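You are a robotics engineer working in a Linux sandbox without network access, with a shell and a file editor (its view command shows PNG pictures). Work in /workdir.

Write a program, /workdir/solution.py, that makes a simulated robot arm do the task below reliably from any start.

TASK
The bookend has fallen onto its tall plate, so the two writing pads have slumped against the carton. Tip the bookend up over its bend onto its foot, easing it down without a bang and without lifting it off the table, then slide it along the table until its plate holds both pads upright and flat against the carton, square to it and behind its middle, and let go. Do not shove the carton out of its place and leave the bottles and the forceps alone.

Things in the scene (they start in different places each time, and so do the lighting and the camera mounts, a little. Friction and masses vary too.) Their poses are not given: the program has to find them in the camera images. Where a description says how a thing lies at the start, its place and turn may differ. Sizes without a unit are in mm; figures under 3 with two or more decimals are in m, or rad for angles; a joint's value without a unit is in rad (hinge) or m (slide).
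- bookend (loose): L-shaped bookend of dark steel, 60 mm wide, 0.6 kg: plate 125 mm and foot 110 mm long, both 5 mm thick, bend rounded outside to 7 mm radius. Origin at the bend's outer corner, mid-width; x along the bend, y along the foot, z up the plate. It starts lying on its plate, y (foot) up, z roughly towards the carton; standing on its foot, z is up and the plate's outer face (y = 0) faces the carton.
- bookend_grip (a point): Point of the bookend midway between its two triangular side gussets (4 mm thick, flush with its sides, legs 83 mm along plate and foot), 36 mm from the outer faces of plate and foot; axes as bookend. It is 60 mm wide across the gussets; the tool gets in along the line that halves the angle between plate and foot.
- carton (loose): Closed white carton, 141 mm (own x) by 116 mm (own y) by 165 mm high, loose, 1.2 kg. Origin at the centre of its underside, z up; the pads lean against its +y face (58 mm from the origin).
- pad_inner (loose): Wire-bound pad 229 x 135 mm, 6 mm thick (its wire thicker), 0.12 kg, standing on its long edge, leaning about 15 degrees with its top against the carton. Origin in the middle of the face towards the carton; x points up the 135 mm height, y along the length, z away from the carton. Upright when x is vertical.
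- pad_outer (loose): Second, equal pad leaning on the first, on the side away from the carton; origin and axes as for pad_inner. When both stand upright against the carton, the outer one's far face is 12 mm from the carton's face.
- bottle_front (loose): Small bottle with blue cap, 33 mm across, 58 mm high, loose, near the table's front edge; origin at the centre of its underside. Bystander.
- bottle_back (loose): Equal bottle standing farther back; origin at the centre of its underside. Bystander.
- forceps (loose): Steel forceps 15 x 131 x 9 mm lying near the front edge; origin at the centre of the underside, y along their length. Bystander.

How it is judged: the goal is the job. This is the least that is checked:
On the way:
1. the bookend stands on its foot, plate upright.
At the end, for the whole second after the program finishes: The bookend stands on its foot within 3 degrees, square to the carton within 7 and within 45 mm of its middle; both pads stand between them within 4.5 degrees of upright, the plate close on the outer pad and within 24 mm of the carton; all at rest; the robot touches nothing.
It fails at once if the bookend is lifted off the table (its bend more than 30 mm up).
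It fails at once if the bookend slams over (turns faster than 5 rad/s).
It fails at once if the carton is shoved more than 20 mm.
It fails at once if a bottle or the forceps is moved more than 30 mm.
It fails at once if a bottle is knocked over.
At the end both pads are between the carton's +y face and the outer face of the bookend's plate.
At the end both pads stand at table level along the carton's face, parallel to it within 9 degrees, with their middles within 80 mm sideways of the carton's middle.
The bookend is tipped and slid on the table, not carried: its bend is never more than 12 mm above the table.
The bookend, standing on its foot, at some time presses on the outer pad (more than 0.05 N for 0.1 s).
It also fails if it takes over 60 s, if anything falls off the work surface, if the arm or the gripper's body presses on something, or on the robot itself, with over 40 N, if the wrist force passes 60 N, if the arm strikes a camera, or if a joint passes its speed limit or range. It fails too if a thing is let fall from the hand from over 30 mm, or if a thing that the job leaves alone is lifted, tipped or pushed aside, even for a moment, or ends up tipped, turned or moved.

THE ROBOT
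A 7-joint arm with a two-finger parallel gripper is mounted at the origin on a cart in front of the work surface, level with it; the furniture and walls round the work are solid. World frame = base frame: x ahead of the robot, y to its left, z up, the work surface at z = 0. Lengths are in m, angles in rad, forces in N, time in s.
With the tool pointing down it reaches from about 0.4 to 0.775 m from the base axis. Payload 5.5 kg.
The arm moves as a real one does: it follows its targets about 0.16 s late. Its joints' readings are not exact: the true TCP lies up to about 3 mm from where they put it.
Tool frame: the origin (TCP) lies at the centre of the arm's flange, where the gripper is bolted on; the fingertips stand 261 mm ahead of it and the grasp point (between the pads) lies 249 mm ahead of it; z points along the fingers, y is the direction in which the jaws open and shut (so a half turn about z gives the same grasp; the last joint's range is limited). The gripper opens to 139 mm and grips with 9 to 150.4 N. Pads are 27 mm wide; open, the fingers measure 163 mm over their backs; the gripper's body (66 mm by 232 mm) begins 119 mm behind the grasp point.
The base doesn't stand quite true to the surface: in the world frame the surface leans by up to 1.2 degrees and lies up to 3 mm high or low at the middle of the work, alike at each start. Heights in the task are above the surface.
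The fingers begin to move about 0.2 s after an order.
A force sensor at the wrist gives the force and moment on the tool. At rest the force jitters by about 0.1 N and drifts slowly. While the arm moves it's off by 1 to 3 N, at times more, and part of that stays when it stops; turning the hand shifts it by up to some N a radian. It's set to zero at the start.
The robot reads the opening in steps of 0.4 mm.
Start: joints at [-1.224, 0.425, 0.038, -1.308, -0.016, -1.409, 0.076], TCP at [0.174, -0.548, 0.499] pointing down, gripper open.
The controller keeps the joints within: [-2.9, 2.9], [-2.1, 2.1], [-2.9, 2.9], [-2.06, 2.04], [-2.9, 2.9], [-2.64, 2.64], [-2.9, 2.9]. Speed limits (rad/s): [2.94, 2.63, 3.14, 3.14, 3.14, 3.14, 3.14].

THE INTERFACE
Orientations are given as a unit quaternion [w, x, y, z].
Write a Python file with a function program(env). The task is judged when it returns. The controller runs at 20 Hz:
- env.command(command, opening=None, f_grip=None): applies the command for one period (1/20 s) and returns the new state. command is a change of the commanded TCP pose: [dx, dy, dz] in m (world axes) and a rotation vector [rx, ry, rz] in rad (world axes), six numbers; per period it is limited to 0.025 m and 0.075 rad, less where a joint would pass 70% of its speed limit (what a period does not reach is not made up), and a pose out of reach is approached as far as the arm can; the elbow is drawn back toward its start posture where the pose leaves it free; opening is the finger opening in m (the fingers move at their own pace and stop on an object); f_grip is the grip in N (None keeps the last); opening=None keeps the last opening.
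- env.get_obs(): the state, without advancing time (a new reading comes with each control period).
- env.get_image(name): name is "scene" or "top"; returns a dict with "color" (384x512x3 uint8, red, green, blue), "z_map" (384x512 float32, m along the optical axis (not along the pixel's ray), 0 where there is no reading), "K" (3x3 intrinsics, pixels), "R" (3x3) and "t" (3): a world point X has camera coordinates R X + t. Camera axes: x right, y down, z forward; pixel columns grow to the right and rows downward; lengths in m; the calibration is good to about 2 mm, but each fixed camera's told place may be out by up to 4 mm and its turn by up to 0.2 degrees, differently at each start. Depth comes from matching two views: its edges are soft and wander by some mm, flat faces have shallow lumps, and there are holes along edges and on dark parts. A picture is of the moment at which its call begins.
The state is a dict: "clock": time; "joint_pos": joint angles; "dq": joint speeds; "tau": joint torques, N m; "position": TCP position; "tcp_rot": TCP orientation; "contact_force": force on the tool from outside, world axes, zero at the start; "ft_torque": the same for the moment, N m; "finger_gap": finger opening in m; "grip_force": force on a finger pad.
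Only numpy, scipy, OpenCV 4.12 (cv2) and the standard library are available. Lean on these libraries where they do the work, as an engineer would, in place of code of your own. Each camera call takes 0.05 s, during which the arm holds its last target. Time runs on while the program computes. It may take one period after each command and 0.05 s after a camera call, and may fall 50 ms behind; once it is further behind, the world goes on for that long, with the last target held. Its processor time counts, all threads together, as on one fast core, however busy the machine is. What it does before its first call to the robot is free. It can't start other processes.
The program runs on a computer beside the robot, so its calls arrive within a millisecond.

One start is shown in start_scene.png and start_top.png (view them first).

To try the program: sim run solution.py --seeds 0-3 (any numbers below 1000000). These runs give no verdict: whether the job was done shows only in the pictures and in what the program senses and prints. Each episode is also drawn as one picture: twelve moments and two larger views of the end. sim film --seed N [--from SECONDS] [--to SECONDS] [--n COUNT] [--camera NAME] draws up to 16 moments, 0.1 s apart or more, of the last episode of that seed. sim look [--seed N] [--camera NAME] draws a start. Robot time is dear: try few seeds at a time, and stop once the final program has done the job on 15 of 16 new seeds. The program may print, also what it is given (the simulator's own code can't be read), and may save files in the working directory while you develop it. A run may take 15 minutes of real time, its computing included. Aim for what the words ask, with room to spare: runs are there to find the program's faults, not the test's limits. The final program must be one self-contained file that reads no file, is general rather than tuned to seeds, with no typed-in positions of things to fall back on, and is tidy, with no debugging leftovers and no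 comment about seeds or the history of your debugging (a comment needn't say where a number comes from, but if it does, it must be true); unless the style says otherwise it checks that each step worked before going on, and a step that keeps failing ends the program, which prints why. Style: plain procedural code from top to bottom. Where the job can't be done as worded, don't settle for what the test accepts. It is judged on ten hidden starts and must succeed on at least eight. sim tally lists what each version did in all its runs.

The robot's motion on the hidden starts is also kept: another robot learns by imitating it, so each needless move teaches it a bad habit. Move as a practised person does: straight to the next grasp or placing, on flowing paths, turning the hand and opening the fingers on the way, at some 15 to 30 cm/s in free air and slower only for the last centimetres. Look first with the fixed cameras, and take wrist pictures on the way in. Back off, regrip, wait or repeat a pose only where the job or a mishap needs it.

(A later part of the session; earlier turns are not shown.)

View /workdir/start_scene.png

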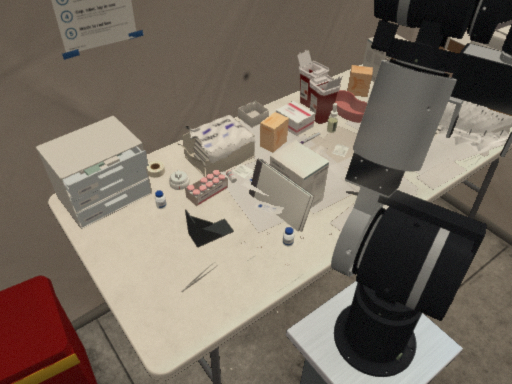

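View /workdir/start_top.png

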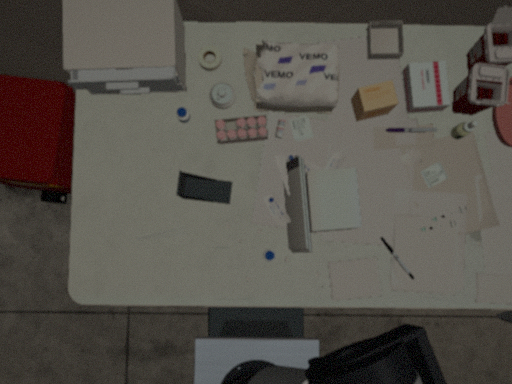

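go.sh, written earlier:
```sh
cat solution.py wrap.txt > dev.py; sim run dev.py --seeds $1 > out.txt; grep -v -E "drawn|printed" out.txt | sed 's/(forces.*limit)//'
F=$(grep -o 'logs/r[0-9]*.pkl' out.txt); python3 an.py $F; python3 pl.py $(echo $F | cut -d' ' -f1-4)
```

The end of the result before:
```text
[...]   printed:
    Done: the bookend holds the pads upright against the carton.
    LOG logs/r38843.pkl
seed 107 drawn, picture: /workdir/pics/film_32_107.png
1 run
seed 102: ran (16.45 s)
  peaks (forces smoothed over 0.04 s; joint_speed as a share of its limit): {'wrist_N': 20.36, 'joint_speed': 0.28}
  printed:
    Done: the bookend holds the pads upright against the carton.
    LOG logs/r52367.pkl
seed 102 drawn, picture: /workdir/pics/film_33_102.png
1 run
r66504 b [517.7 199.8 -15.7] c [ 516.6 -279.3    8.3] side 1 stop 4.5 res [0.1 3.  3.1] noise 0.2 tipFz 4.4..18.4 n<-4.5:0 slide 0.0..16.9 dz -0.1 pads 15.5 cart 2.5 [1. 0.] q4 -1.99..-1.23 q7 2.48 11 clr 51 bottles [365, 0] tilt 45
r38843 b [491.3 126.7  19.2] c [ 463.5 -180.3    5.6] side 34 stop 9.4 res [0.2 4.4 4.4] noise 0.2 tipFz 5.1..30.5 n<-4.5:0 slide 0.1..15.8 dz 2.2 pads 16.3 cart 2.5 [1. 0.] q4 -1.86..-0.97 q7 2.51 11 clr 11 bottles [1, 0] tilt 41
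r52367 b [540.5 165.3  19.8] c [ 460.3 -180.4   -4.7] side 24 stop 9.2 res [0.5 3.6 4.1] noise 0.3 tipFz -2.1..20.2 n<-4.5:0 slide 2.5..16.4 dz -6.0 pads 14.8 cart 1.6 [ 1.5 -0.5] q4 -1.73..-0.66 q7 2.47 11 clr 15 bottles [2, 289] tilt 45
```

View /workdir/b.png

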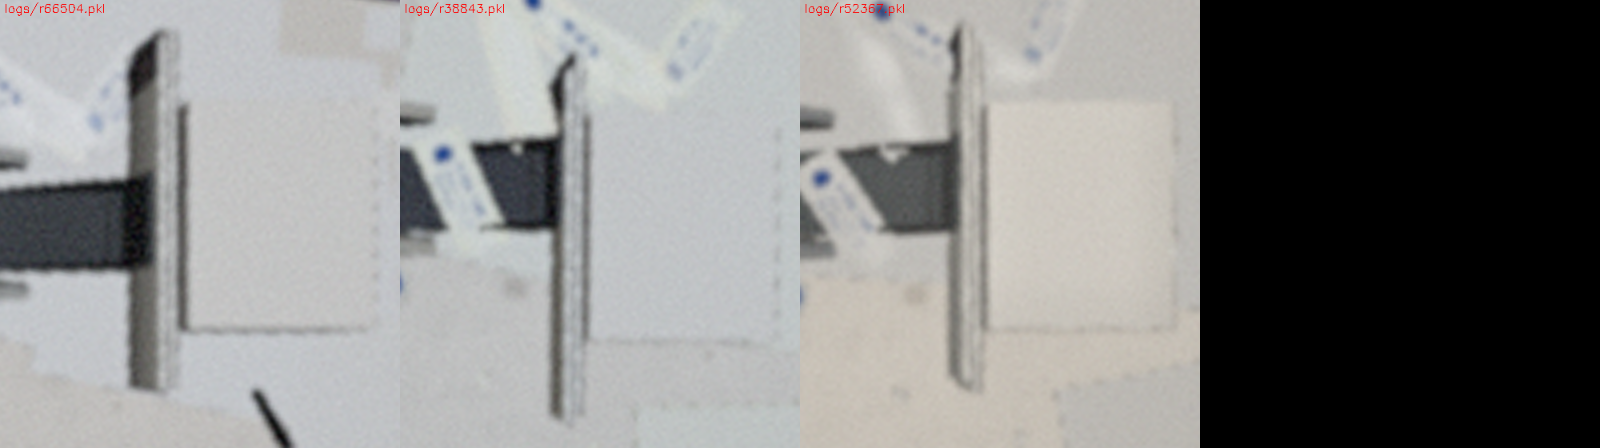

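```bash
cd /workdir; md5sum solution.py; sh go.sh 200-207; cp b.png b1.png
```

View /workdir/b1.png

```text
dfcd7381f47086c25c1e7a5f548ee297  solution.py
seed 200: ran (15.45 s)
  peaks : {'wrist_N': 29.05, 'joint_speed': 0.33}
    Done: the bookend holds the pads upright against the carton.
    LOG logs/r64107.pkl
seed 201: ran (16.35 s)
  peaks : {'wrist_N': 18.57, 'joint_speed': 0.29}
    Done: the bookend holds the pads upright against the carton.
    LOG logs/r41857.pkl
seed 202: ran (16.0 s)
  peaks : {'wrist_N': 20.43, 'joint_speed': 0.25}
    Done: the bookend holds the pads upright against the carton.
    LOG logs/r18619.pkl
seed 203: ran (17.25 s)
  peaks : {'wrist_N': 20.55, 'joint_speed': 0.24}
    Done: the bookend holds the pads upright against the carton.
    LOG logs/r62873.pkl
seed 204: ran (16.0 s)
  peaks : {'wrist_N': 32.69, 'joint_speed': 0.31}
    Done: the bookend holds the pads upright against the carton.
    LOG logs/r80196.pkl
seed 205: ran (16.45 s)
  peaks : {'wrist_N': 20.75, 'joint_speed': 0.22}
    Done: the bookend holds the pads upright against the carton.
    LOG logs/r67995.pkl
seed 206: ran (15.5 s)
  peaks : {'wrist_N': 24.58, 'joint_speed': 0.22}
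    Done: the bookend holds the pads upright against the carton.
    LOG logs/r65114.pkl
seed 207: ran (15.6 s)
  peaks : {'wrist_N': 26.2, 'joint_speed': 0.27}
    Done: the bookend holds the pads upright against the carton.
    LOG logs/r36316.pkl
8 run
r64107 b [492.2 190.4 -15.8] c [ 514.7 -191.9   -7.3] side 0 stop 16.2 res [0.4 4.3 4.4] noise 0.6 tipFz 3.7..28.8 n<-4.5:0 slide 0.2..16.0 dz 0.6 pads 19.3 cart 1.1 [1.5 0. ] q4 -2.00..-0.94 q7 2.64 11 clr 56 bottles [0, 318] tilt 45
r41857 b [500.  121.6 -10.3] c [ 573.9 -297.6    1.8] side 2 stop 11.2 res [0.3 2.7 3.3] noise 0.3 tipFz 1.8..18.3 n<-4.5:0 slide 3.3..14.7 dz -4.6 pads 17.1 cart 1.3 [1.5 0. ] q4 -1.90..-1.15 q7 2.59 11 clr 93 bottles [1, 1] tilt 45
r18619 b [525.  148.4  -0.8] c [ 534.4 -222.7    4.4] side 1 stop 12.2 res [0.2 3.8 3.7] noise 0.3 tipFz 1.2..20.2 n<-4.5:0 slide 2.4..17.3 dz -3.6 pads 20.2 cart 0.7 [1. 0.] q4 -1.82..-1.16 q7 2.52 11 clr 57 bottles [0, 1] tilt 45
r62873 b [538.3 190.5  18.5] c [ 547.8 -255.3   -6. ] side 0 stop 6.7 res [0.2 3.9 3.9] noise 0.2 tipFz -1.0..20.8 n<-4.5:1 slide 2.7..18.1 dz -4.9 pads 14.5 cart 2.3 [1. 0.] q4 -1.63..-0.80 q7 2.41 11 clr 51 bottles [0, 384] tilt 45
r80196 b [497.9 131.8 -12. ] c [ 536.3 -266.1   -6.4] side 1 stop 10.9 res [0.2 4.  4.4] noise 0.5 tipFz 3.6..32.3 n<-4.5:0 slide 1.2..16.8 dz 8.6 pads 17.7 cart 1.6 [ 1.5 -0.5] q4 -1.93..-1.10 q7 2.60 11 clr 81 bottles [2, 0] tilt 45
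r67995 b [518.  190.   17.7] c [ 484.9 -170.1   -6.9] side 0 stop 8.7 res [0.2 2.2 2.9] noise 0.3 tipFz -1.7..20.7 n<-4.5:0 slide 2.6..16.5 dz -4.2 pads 13.5 cart 1.4 [1. 0.] q4 -1.68..-0.91 q7 2.48 11 clr 53 bottles [0, 326] tilt 45
r65114 b [547.3 125.3   4.6] c [ 486.4 -158.8   -4. ] side 0 stop 12.3 res [0.  3.8 4. ] noise 0.4 tipFz 2.7..25.0 n<-4.5:0 slide 4.0..16.7 dz 1.3 pads 18.8 cart 1.5 [0.5 0. ] q4 -1.67..-1.16 q7 2.55 11 clr 44 bottles [0, 315] tilt 39
r36316 b [523.8 159.3  -7. ] c [ 495.6 -227.8    1.4] side 0 stop 16.1 res [0.1 3.1 3. ] noise 0.4 tipFz 4.3..26.6 n<-4.5:0 slide 1.3..17.6 dz 2.5 pads 15.0 cart 1.0 [1. 0.] q4 -1.87..-1.01 q7 2.56 11 clr 77 bottles [1, 0] tilt 45
```

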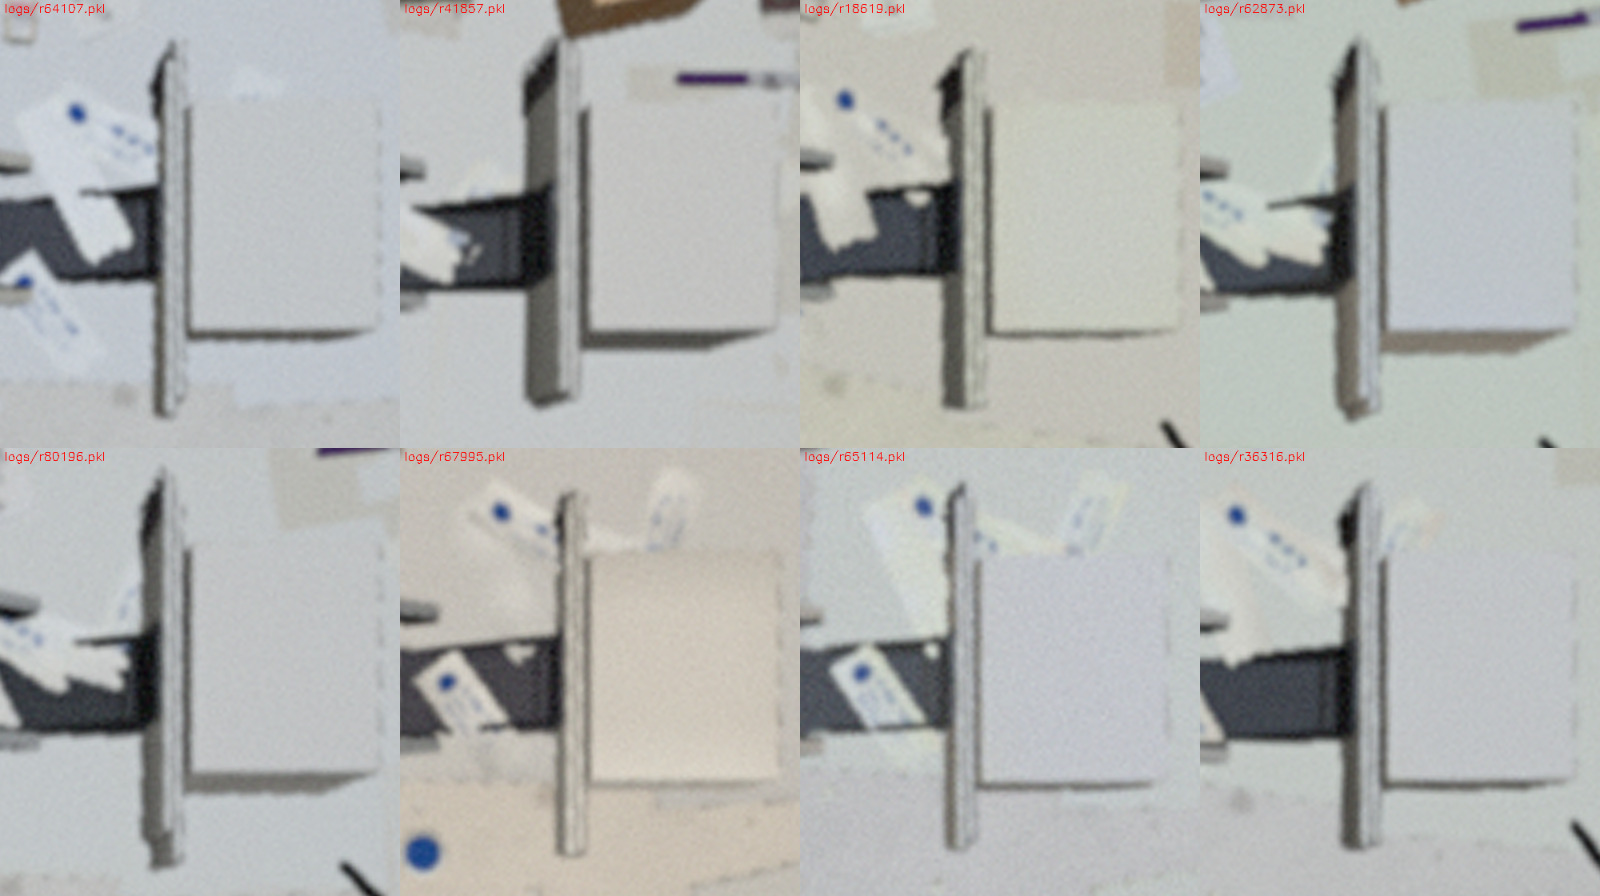

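```bash
cd /workdir; sh go.sh 208-211; sim run solution.py --seeds 212-215 | tee o2.txt; python3 - <<'E'
import cv2,re,numpy as np
fs=re.findall(r'/workdir/pics/\S+png',open('o2.txt').read())
t=np.hstack([cv2.resize(cv2.imread(f)[780:1010,150:450],(400,307)) for f in fs])
cv2.imwrite('b.png',np.vstack([cv2.imread('b.png'),t]))
E
sim film --seed 212 --from 2.5 --to 14.5 --n 16 --camera top; sim tally; md5sum solution.py
```

View /workdir/b.png

```bash
cd /workdir; sed -n '1,45p;235,520p' solution.py
```

```text
seed 208: ran (15.8 s)
  peaks : {'wrist_N': 28.23, 'joint_speed': 0.25}
    Done: the bookend holds the pads upright against the carton.
    LOG logs/r43121.pkl
seed 209: ran (16.2 s)
  peaks : {'wrist_N': 32.96, 'joint_speed': 0.27}
    Done: the bookend holds the pads upright against the carton.
    LOG logs/r40316.pkl
seed 210: ran (15.75 s)
  peaks : {'wrist_N': 24.74, 'joint_speed': 0.33}
    Done: the bookend holds the pads upright against the carton.
    LOG logs/r96611.pkl
seed 211: ran (15.8 s)
  peaks : {'wrist_N': 29.74, 'joint_speed': 0.32}
    Done: the bookend holds the pads upright against the carton.
    LOG logs/r98557.pkl
4 run
r43121 b [493.5 138.4   9.4] c [ 549.4 -254.3    1.3] side 0 stop 14.4 res [1.4 4.8 4.9] noise 0.8 tipFz 3.5..29.4 n<-4.5:0 slide 3.3..17.2 dz -0.3 pads 18.1 cart 0.4 [1.5 0. ] q4 -1.79..-1.09 q7 2.50 11 clr 76 bottles [1, 0] tilt 45
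r40316 b [492.4 142.9  -2.4] c [ 507.  -229.1  -11. ] side 1 stop 7.9 res [0.2 3.1 3.9] noise 0.3 tipFz 2.2..32.1 n<-4.5:0 slide 2.6..19.5 dz 7.2 pads 16.2 cart 1.7 [ 0.5 -0.5] q4 -1.86..-1.24 q7 2.56 11 clr 76 bottles [1, 340] tilt 45
r96611 b [550.  187.7 -18.3] c [ 457.2 -139.1    2.8] side 0 stop 13.3 res [0.  3.1 3.5] noise 0.3 tipFz 5.7..24.5 n<-4.5:0 slide -1.1..22.0 dz 3.0 pads 15.2 cart 1.3 [1.5 0.5] q4 -1.94..-0.50 q7 2.61 11 clr 37 bottles [1, 0] tilt 45
r98557 b [521.8 171.8 -14.9] c [ 508.7 -186.8    3.2] side 0 stop 12.6 res [0.  4.1 4.6] noise 0.3 tipFz 6.3..29.2 n<-4.5:0 slide -0.8..19.6 dz 3.3 pads 14.5 cart 1.3 [ 1.  -0.5] q4 -1.95..-0.82 q7 2.61 11 clr 70 bottles [1, 0] tilt 45
seed 212: ran (16.35 s)
  peaks (forces smoothed over 0.04 s; joint_speed as a share of its limit): {'wrist_N': 22.64, 'joint_speed': 0.22}
  printed:
    Done: the bookend holds the pads upright against the carton.
seed 213: ran (16.2 s)
  peaks (forces smoothed over 0.04 s; joint_speed as a share of its limit): {'wrist_N': 17.99, 'joint_speed': 0.24}
  printed:
    Done: the bookend holds the pads upright against the carton.
seed 214: ran (16.1 s)
  peaks (forces smoothed over 0.04 s; joint_speed as a share of its limit): {'wrist_N': 22.47, 'joint_speed': 0.21}
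  printed:
    Done: the bookend holds the pads upright against the carton.
seed 215: ran (16.9 s)
  peaks (forces smoothed over 0.04 s; joint_speed as a share of its limit): {'wrist_N': 20.21, 'joint_speed': 0.24}
  printed:
    Done: the bookend holds the pads upright against the carton.
seed 212 drawn, picture: /workdir/pics/film_49_212.png
seed 213 drawn, picture: /workdir/pics/film_49_213.png
seed 214 drawn, picture: /workdir/pics/film_49_214.png
seed 215 drawn, picture: /workdir/pics/film_49_215.png
4 run
picture: /workdir/pics/part_0_212.png
version 1, cap.py: 10 runs, on seeds 0-9; peak wrist force 0 N, highest fall 0 mm, largest shift of a thing to be left alone 0 mm
version 2, e1.py: 1 runs, on seeds 0; peak wrist force 18 N, highest fall 0 mm, largest shift of a thing to be left alone 0 mm
version 3, dev.py: 2 runs, on seeds 1-2; peak wrist force 16 N, highest fall 0 mm, largest shift of a thing to be left alone 1 mm
version 4, dev.py: 4 runs, on seeds 3-6; peak wrist force 35 N, highest fall 0 mm, largest shift of a thing to be left alone 2 mm
version 5, dev.py: 4 runs, on seeds 10-13; peak wrist force 22 N, highest fall 0 mm, largest shift of a thing to be left alone 1 mm
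version 6, fault.py: 1 runs, on seeds 1; peak wrist force 19 N, highest fall 0 mm, largest shift of a thing to be left alone 1 mm
version 7, dev.py: 8 runs, on seeds 100-107; peak wrist force 25 N, highest fall 0 mm, largest shift of a thing to be left alone 1 mm
version 8, fault.py: 1 runs, on seeds 103; peak wrist force 17 N, highest fall 0 mm, largest shift of a thing to be left alone 1 mm
version 9, dev.py: 14 runs, on seeds 102,107,200-211; peak wrist force 33 N, highest fall 0 mm, largest shift of a thing to be left alone 1 mm
version 10, solution.py as it stands: 4 runs, on seeds 212-215; peak wrist force 23 N, highest fall 0 mm, largest shift of a thing to be left alone 1 mm
dfcd7381f47086c25c1e7a5f548ee297  solution.py
```

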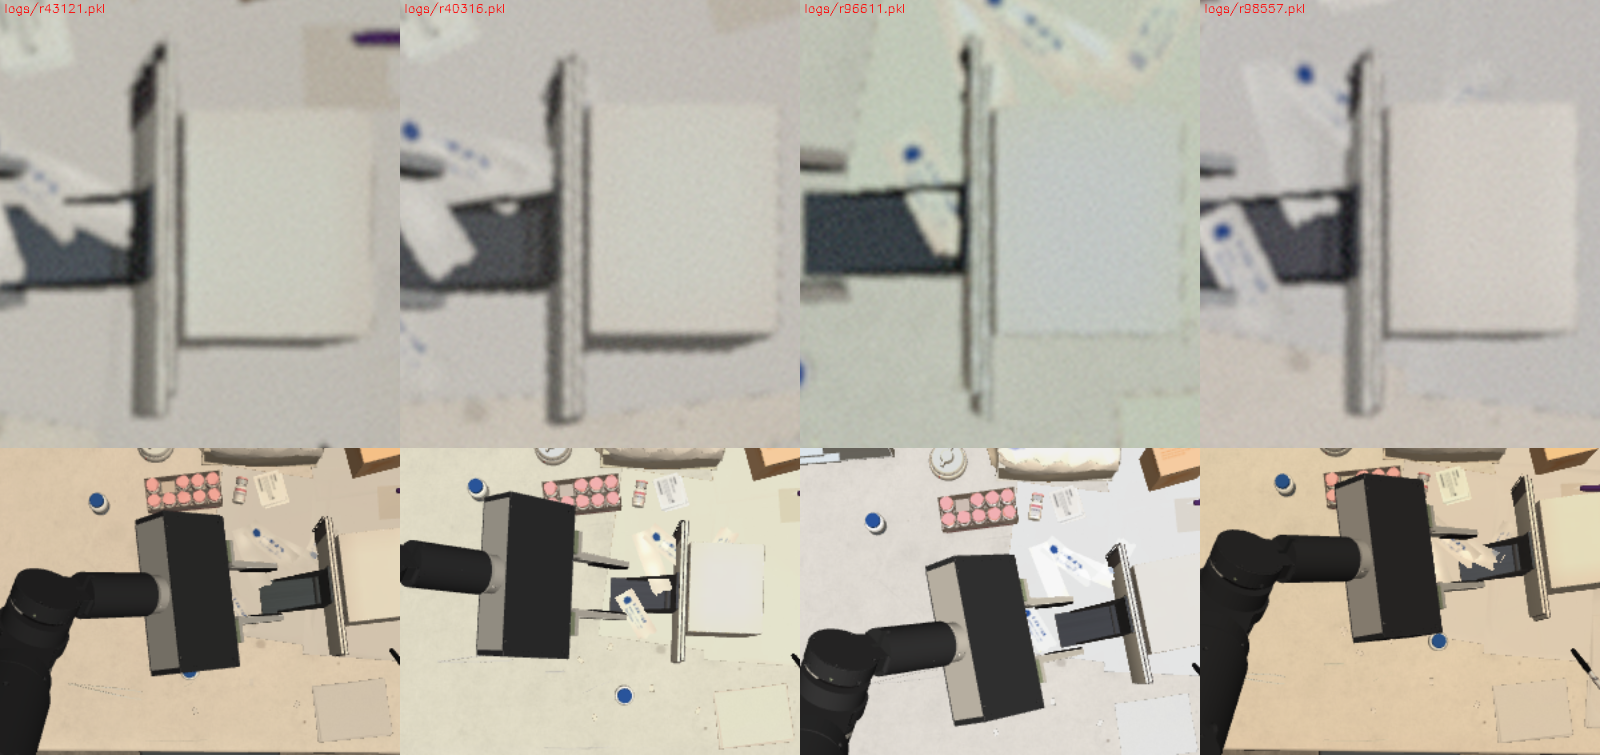

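```text
"""Tip the fallen bookend onto its foot and slide it against the two pads.

Poses on the table are (x, y, yaw). Their frame has z along the table's normal
and y pointing away from the carton. A bookend's pose is that of its bend.
"""
from itertools import product

import cv2
import numpy as np
from scipy.interpolate import BSpline
from scipy.optimize import least_squares
from scipy.spatial.transform import Rotation

# Things (m)
WIDTH, PLATE, FOOT, SHEET, GUSSET, BEND_RADIUS = 0.060, 0.125, 0.110, 0.005, 0.083, 0.007
CARTON = np.array([0.141, 0.116, 0.165])
PAD_LENGTH, PAD_HEIGHT, PAD_STACK = 0.229, 0.135, 0.012
BOTTLE_RADIUS, BOTTLE_HEIGHT = 0.0165, 0.058

# Robot
DT = 0.05                 # s, control period
REACH = 0.249             # m, flange to grasp point
SHOULDER = np.array([0.0, 0.0, 0.324])           # m
WRIST_TO_FLANGE, WRIST_NEAREST = 0.187, 0.435    # m; nearer to the shoulder, the elbow meets its stop
GRIP_INSET = 0.034        # m, grasp point from the outer faces of plate and foot
FINGER_THICKNESS, FINGER_WIDTH = 0.012, 0.027    # m
OPENING_IN, OPENING_OUT = 0.086, 0.072           # m
FIRM_GRIP, SOFT_GRIP = 120.0, 20.0    # N

# Contact
BOOKEND_WEIGHT = 5.9      # N
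TIP_PRESS = 13.0          # N, with which the hand holds the bend down on the table
SLIDE_PRESS = 8.0         # N, the same for the foot
SHOULDER_SLACK = 0.0012   # m, by which friction lifts the hand when the shoulder joint turns back
ARM_STIFFNESS = 13000.0   # N/m, vertical
PRESS_GAIN = 1.8e-5       # m per N per period
FORCE_LIMIT = 48.0        # N
STACK_FORCE = 1.6         # N above sliding friction: the pads are flat against the carton
CREEP_SPEED = 0.010       # m/s
CREEP_FROM, CREEP_TO = 0.020, -0.002    # m, plate to carton as the cameras have it


class StepFailed(Exception):
    pass

    """Rough centre and yaw of the carton from the depth of its top face."""
    lid = top["valid"] & (np.abs(top["height"] - CARTON[2]) < 0.015)
    return box_of_size(top, lid, CARTON[2], CARTON[:2], "carton")


def pads_stand_off(top, carton):
    """How far the outer pad's face, at half height and clear of the fingers, is from the carton's face."""
    origin, axes = frame_on(top["plane"], carton)
    x, y, z = ((top["points"][top["valid"]] - origin) @ axes - [0, CARTON[1] / 2, 0]).T
    face = (np.abs(x) > 0.055) & (np.abs(x) < 0.095) & (y > 0) & (y < 0.05) & (z > 0.055) & (z < 0.085)
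    return np.median(y[face]) if face.sum() > 10 else np.nan


def find_things(top, scene):
    """Table plane, poses of bookend and carton, and places of the bottles."""
    carton_xy, carton_yaw = carton_top(top)
    dark = cv2.morphologyEx((top["grey"] < 0.64 * top["table_grey"]).astype(np.uint8), cv2.MORPH_OPEN, np.ones((7, 7)))
    middle, plate_yaw = box_of_size(top, dark, 0.02, [PLATE + 0.01, WIDTH], "bookend")
    away = middle - carton_xy
    rough = np.array([*middle, facing(plate_yaw + np.pi / 2, away)])
    rough[:2] += y_axis(rough) * PLATE / 2

    # The bookend, seen sharply by both cameras, shows how far their calibrations differ.
    from_top = fit_bookend(top, rough)
    from_scene = fit_bookend(scene, from_top)
    offset = (from_scene - from_top) * [1, 1, 0]
    require(np.linalg.norm(offset) < 0.025, "the cameras disagree about the bookend")
    carton = fit_carton(scene, np.array([*carton_xy, facing(carton_yaw, away)]) + offset) - offset / 2

    red, _, blue = np.moveaxis(top["color"], 2, 0)
    caps = boxes(top, blue > 1.6 * red + 5, BOTTLE_HEIGHT)
    bottles = [centre + offset[:2] / 2 for centre, size, _ in caps if 0.012 < size[1] and size[0] < 0.04]
    return (top["plane"] + scene["plane"]) / 2, (from_top + from_scene) / 2, carton, bottles


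def survey(env):
    """Top view and what find_things makes of both cameras, looking again if that fails."""
    for tries_left in (2, 1, 0):
        try:
            top = look(env, "top")
            return (top, *find_things(top, look(env, "scene")))
        except StepFailed:
            if not tries_left:
                raise


# ---------------------------------------------------------------- planning

def choose_tilt(plane, bookend, carton):
    """Lean of the tool from upright: along the bookend's bisector, or steeper to clear carton and pads."""
    origin, axes = frame_on(plane, carton)
    face = CARTON[1] / 2
    tops = np.array([(x * length, y, z) for x in np.linspace(-0.5, 0.5, 15) for length, y, z in
                     ((CARTON[0], face, CARTON[2]), (PAD_LENGTH + 0.04, face + PAD_STACK, PAD_HEIGHT))])
    bend, bend_axes = frame_on(plane, bookend)
    tops = (origin + tops @ axes.T - bend) @ bend_axes - [0, -GRIP_INSET, GRIP_INSET]
    tops = tops[np.abs(tops[:, 0]) < 0.13]     # under the gripper's body
    for tilt in np.radians(np.arange(45, 31, -1)):
        room = (tops @ [0, -np.cos(tilt), -np.sin(tilt)]).min(initial=1.0)     # from the tool's axis
        if room > 0.055:
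            break
    require(room > 0.04, "the bookend lies too close to the carton for the hand to get in")
    return tilt


def hand_pose(plane, bookend, tilt, tipped=0.0):
    """Grasp point and tool axes on a bookend that is tipped up by this angle about its bend."""
    origin, axes = frame_on(plane, bookend)
    pivot = np.array([0.0, BEND_RADIUS * (2 * tipped / (np.pi / 2) - 1), BEND_RADIUS])
    tipping = turn([-tipped, 0, 0])
    point = pivot + tipping @ [0, BEND_RADIUS - GRIP_INSET, GRIP_INSET - BEND_RADIUS]
    fingers, jaws = np.array([0.0, np.sin(tilt), -np.cos(tilt)]), np.array([-1.0, 0.0, 0.0])
    return origin + axes @ point, axes @ tipping @ np.column_stack([np.cross(jaws, fingers), jaws, fingers])


def within_elbow_range(plane, bookend, tilt):
    """The pose in which to take the bookend: if need be, the closing fingers swivel it a few degrees."""
    grip = bookend[:2] - y_axis(bookend) * GRIP_INSET
    for swivel in np.radians(np.arange(0, 10)):
        pose = bookend + [0, 0, swivel]
        pose[:2] = grip + y_axis(pose) * GRIP_INSET
        point, axes = hand_pose(plane, pose, tilt)
        if np.linalg.norm(point - (REACH + WRIST_TO_FLANGE) * axes[:, 2] - SHOULDER) > WRIST_NEAREST:
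            return pose
    raise StepFailed("the bookend lies too near the robot to be grasped")


def bottle_clearance(poses, bottles, tilt):
    """Least gap between a bottle and the standing bookend or the low part of the fingers beside it."""
    fingers_end = GRIP_INSET + (BOTTLE_HEIGHT + 0.005 - GRIP_INSET) / np.tan(tilt) + FINGER_WIDTH / 2 / np.sin(tilt)
    finger_backs = np.full(len(poses), WIDTH / 2 + FINGER_THICKNESS)
    finger_backs[-1] = OPENING_OUT / 2 + FINGER_THICKNESS
    cos, sin = np.cos(poses[:, 2]), np.sin(poses[:, 2])
    least = np.inf
    for bottle, (half_width, length) in product(bottles, ((WIDTH / 2, FOOT), (finger_backs, fingers_end))):
        d = bottle - poses[:, :2]
        across = np.abs(d[:, 0] * cos + d[:, 1] * sin) - half_width
        along = np.abs(d[:, 1] * cos - d[:, 0] * sin - length / 2) - length / 2
        least = min(least, np.hypot(np.maximum(across, 0), np.maximum(along, 0)).min() - BOTTLE_RADIUS)
    return least


def slide_poses(start, carton, shift, bow):
    """Poses, one per period, that bow sideways, meet the pads squarely and end in a slow creep."""
    out = y_axis(carton)
    sideways = np.array([out[1], -out[0]])
    end = carton[:2] + sideways * shift + out * (CARTON[1] / 2 + CREEP_FROM)
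    lead_in = end + out * 0.07
    corners = [start[:2], (start[:2] + lead_in) / 2 + sideways * bow, lead_in + sideways * bow / 2,
               end + out * 0.025, end]
    points, to_go = flowing_path(corners, 0.16, 0.2, CREEP_SPEED)
    squared = smoothstep((to_go[0] - to_go) / (to_go[0] - 0.045))
    poses = np.c_[points, start[2] + squared * (carton[2] - start[2])]
    creep = np.arange(CREEP_SPEED * DT, CREEP_FROM - CREEP_TO, CREEP_SPEED * DT)
    return np.vstack([poses, poses[-1] - np.outer(creep, [*out, 0])])


def plan_slide(bookend, carton, bottles, tilt):
    """Where the foot comes down and the slide from there, as direct and as central as the bottles allow."""
    def detour(option):     # shift: of the end from the carton's middle; swing: of the foot while tipping
        shift, bow, swing = option
        return 5 * abs(shift) + abs(bow) + 0.2 * abs(swing)

    options = [(side * shift, side * bow, swing) for side, shift, bow, swing in
               product((1, -1), (0, 0.012, 0.024, 0.034), (0, 0.025, 0.05), (0, 0.15, 0.3))]
    plans = []
    for shift, bow, swing in sorted(set(options), key=detour):
        standing = bookend + [0, 0, swing * -np.sign(bookend[2])]
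        poses = slide_poses(standing, carton, shift, bow)
        plans.append((bottle_clearance(poses, bottles, tilt), standing, poses))
        if plans[-1][0] > 0.014:
            return standing, poses
    clearance, standing, poses = max(plans, key=lambda plan: plan[0])
    require(clearance > 0, "a bottle stands in the bookend's way")
    return standing, poses


# ------------------------------------------------------------------ motion

def read_arm(env):
    """The arm's record: commanded grasp point and tool axes, last state, force zero and height correction."""
    obs = env.get_obs()
    axes = Rotation.from_quat(np.roll(obs["tcp_rot"], -1)).as_matrix()
    return {"point": obs["position"] + REACH * axes[:, 2], "axes": axes, "obs": obs,
            "zero": obs["contact_force"], "rise": 0.0}


def force(arm):
    return arm["obs"]["contact_force"] - arm["zero"]


def step(env, arm, point, axes, opening=None, grip=None):
    shift = (point - REACH * axes[:, 2]) - (arm["point"] - REACH * arm["axes"][:, 2])
    rotation = Rotation.from_matrix(axes @ arm["axes"].T).as_rotvec()
    arm.update(point=point, axes=axes, obs=env.command(np.r_[shift, rotation], opening, grip))
    require(np.linalg.norm(force(arm)) < FORCE_LIMIT, "the hand met too much resistance")


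def hold(env, arm, opening=None, grip=None):
    step(env, arm, arm["point"], arm["axes"], opening, grip)


def step_on_table(env, arm, point, axes, press):
    """One period with the bookend in hand, its height servoed so that it bears on the table."""
    arm["rise"] += PRESS_GAIN * (force(arm)[2] - press)
    require(abs(arm["rise"]) < 0.018, "the bookend does not meet the table where it should")
    require(abs(arm["obs"]["finger_gap"] - WIDTH) < 0.004, "the bookend has slipped from the fingers")
    step(env, arm, point + [0, 0, arm["rise"] - press / ARM_STIFFNESS], axes)


def plan_reach(arm, point, axes):
    """Hand poses that pass over the carton, turning on the way, and come in along the fingers."""
    start, back = arm["point"], -axes[:, 2]
    above = point + back * (CARTON[2] + 0.09 - GRIP_INSET) / back[2]
    corners = [start, above + 0.25 * (start - above), above, point + back * 0.15, point]
    points, to_go = flowing_path(corners, 0.28, 0.4)
    rotation = Rotation.from_matrix(axes @ arm["axes"].T).as_rotvec()
    shares = smoothstep((to_go[0] - to_go) / (to_go[0] - 0.2))
    return [(p, turn(rotation * share) @ arm["axes"]) for p, share in zip(points, shares)]


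def follow(env, arm, path, opening):
    for point, axes in path:
        step(env, arm, point, axes, opening, SOFT_GRIP)
        require(np.linalg.norm(force(arm)) < 15, "the hand touched something in free air")


def grasp(env, arm):
    """Close gently so that the bookend centres itself, then firmly. True if it is held across its gussets."""
    forces = []
    for opening in np.arange(OPENING_IN, WIDTH - 0.018, -0.003):
        hold(env, arm, opening)
        forces.append(arm["obs"]["contact_force"])
    arm["zero"] = np.median(forces[3:8], axis=0)     # arm at rest, fingers not yet touching
    for _ in range(5):
        hold(env, arm, grip=FIRM_GRIP)
    return abs(arm["obs"]["finger_gap"] - WIDTH) < 0.003 and arm["obs"]["grip_force"] > SOFT_GRIP / 2


def open_fingers(env, arm):
    for _ in range(20):
        hold(env, arm, OPENING_OUT, SOFT_GRIP)
        if arm["obs"]["finger_gap"] > WIDTH + 0.006:
            return
    raise StepFailed("the fingers do not open")


def tip_up(env, arm, plane, lying, standing, tilt):
    """Roll the bookend over its bend, slowing to nothing as the foot comes down."""
    bearing, raising, slack = [], False, 0.0
    for angle in paced(np.pi / 2, 0.5, 0.5):
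        # The shoulder first raises the arm, then lowers it; take up its slack just ahead of the turn.
        shoulder_speed = arm["obs"]["dq"][1]
        raising = raising or shoulder_speed < -0.08
        if raising:
            due = max(slack, np.interp(shoulder_speed, [-0.055, -0.015], [0, SHOULDER_SLACK]))
            arm["rise"] -= due - slack
            slack = due
        press = np.interp(np.degrees(angle), [0, 6, 55, 85], [0, TIP_PRESS, TIP_PRESS, SLIDE_PRESS])
        pose = lying + (standing - lying) * smoothstep(np.degrees(angle) / 65)
        step_on_table(env, arm, *hand_pose(plane, pose, tilt, angle), press)
        bearing.append(force(arm)[2])
    lag = Rotation.from_matrix(read_arm(env)["axes"] @ arm["axes"].T).magnitude()
    require(lag < np.radians(2.5), "the arm cannot tip the bookend all the way")
    require(np.median(bearing[-10:]) > 0, "the tipped bookend does not bear on the table")


def slide(env, arm, plane, poses, carton, tilt):
    """Slide along the poses until the closed stack of pads pushes back. Returns the poses left over."""
    out = y_axis(carton)
    gaps = (poses[:, :2] - carton[:2]) @ out - CARTON[1] / 2
    friction, felt = [], 0
    for i, (pose, gap) in enumerate(zip(poses, gaps)):
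        step_on_table(env, arm, *hand_pose(plane, pose, tilt, np.pi / 2), SLIDE_PRESS)
        drag, load = force(arm)[:2] @ out, max(force(arm)[2] + BOOKEND_WEIGHT, 3.0)
        if gap < CREEP_FROM + 0.015:
            friction.append(drag / load)
        if gap < CREEP_FROM + 0.002 and len(friction) > 5:
            felt = felt + 1 if drag - load * np.median(friction[:-2]) > STACK_FORCE else 0
            if felt == 2:     # stop where the lagging arm is now, not where it has been sent
                step_on_table(env, arm, *hand_pose(plane, poses[i - 2], tilt, np.pi / 2), SLIDE_PRESS)
                return poses[i + 1:]
    return poses[:0]


def do_job(env):
    # Find the bookend and take it across its gussets.
    arm = read_arm(env)
    for tries_left in (1, 0):
        before, plane, bookend, carton, bottles = survey(env)
        tilt = choose_tilt(plane, bookend, carton)
        bookend = within_elbow_range(plane, bookend, tilt)
        standing, poses = plan_slide(bookend, carton, bottles, tilt)
        way_in = plan_reach(arm, *hand_pose(plane, bookend, tilt))
        follow(env, arm, way_in, OPENING_IN)
        if grasp(env, arm):
            break
        open_fingers(env, arm)
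        follow(env, arm, way_in[::-1], OPENING_IN)
        require(tries_left, "the fingers do not get hold of the bookend")

    tip_up(env, arm, plane, bookend, standing, tilt)

    # Slide it home; push on only if the camera shows the pads still leaning.
    upright = False
    while len(poses) and not upright:
        poses = slide(env, arm, plane, poses, carton, tilt)
        after = look(env, "top", frames=1)
        moved_in = pads_stand_off(before, carton) - pads_stand_off(after, carton)
        upright = moved_in > 0.009 if np.isfinite(moved_in) else len(poses) > 0

    # Let go and draw the hand back along the fingers.
    open_fingers(env, arm)
    point, axes = arm["point"], arm["axes"]
    follow(env, arm, [(point - axes[:, 2] * back, axes) for back in paced(0.09, 0.2, 0.5)], OPENING_OUT)
    require(upright, "the pads still lean")
    require(np.linalg.norm(carton_top(after)[0] - carton_top(before)[0]) < 0.008,
            "the carton has been pushed from its place")
    print("Done: the bookend holds the pads upright against the carton.")


def program(env):
    try:
        do_job(env)
    except StepFailed as why:
        print("Stopped:", why)
```

View /workdir/pics/part_0_212.png

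```bash
cd /workdir; mkdir -p dev_files; mv cap.py v.py t.py t2.py t3.py perc.py e1.py kin.py reach.py mc.py mc2.py an.py pl.py rv.py bt.py v2.py dev.py fault.py wrap.txt go.sh out.txt o2.txt a.png b.png b1.png d.npy data logs dev_files/; rm -rf __pycache__; ls; md5sum solution.py
```

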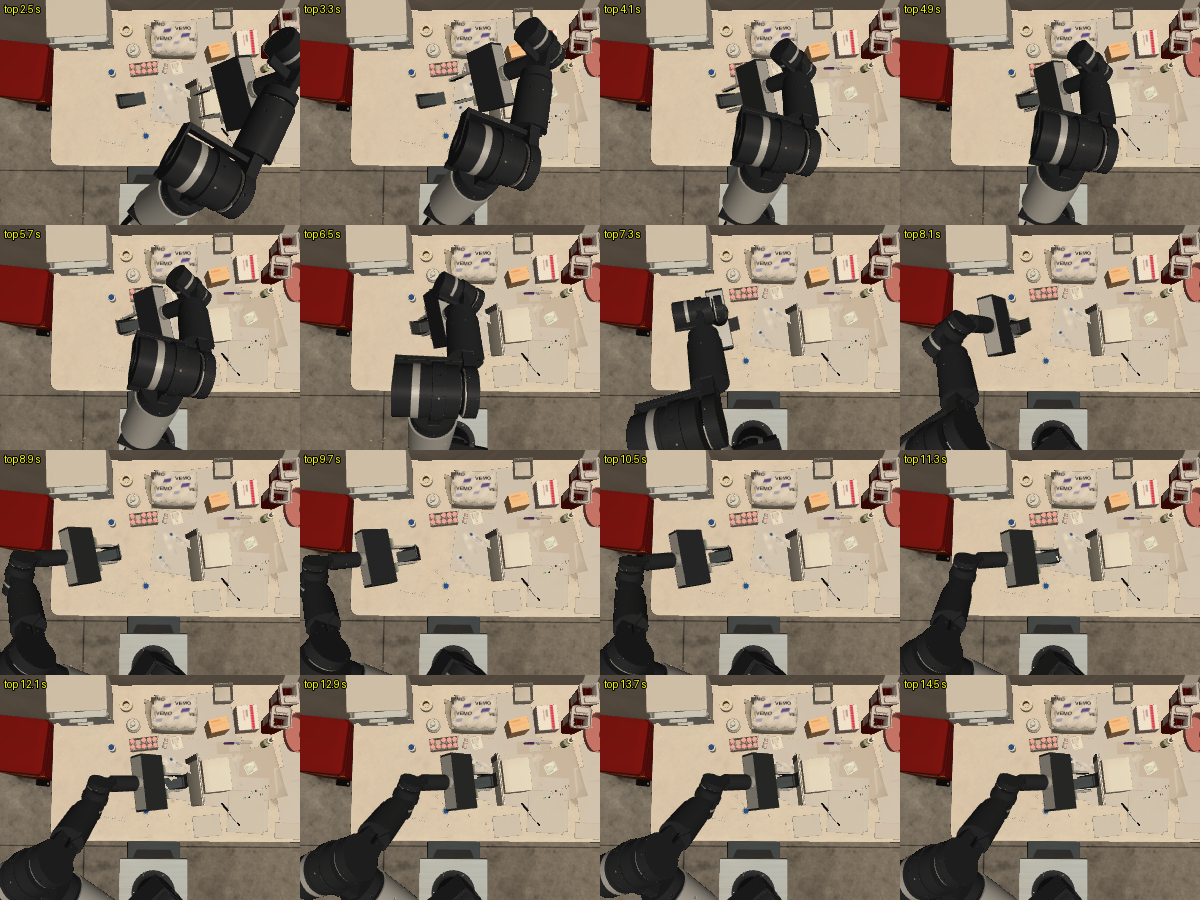

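```text
dev_files
pics
solution.py
start_scene.png
start_top.png
dfcd7381f47086c25c1e7a5f548ee297  solution.py
```

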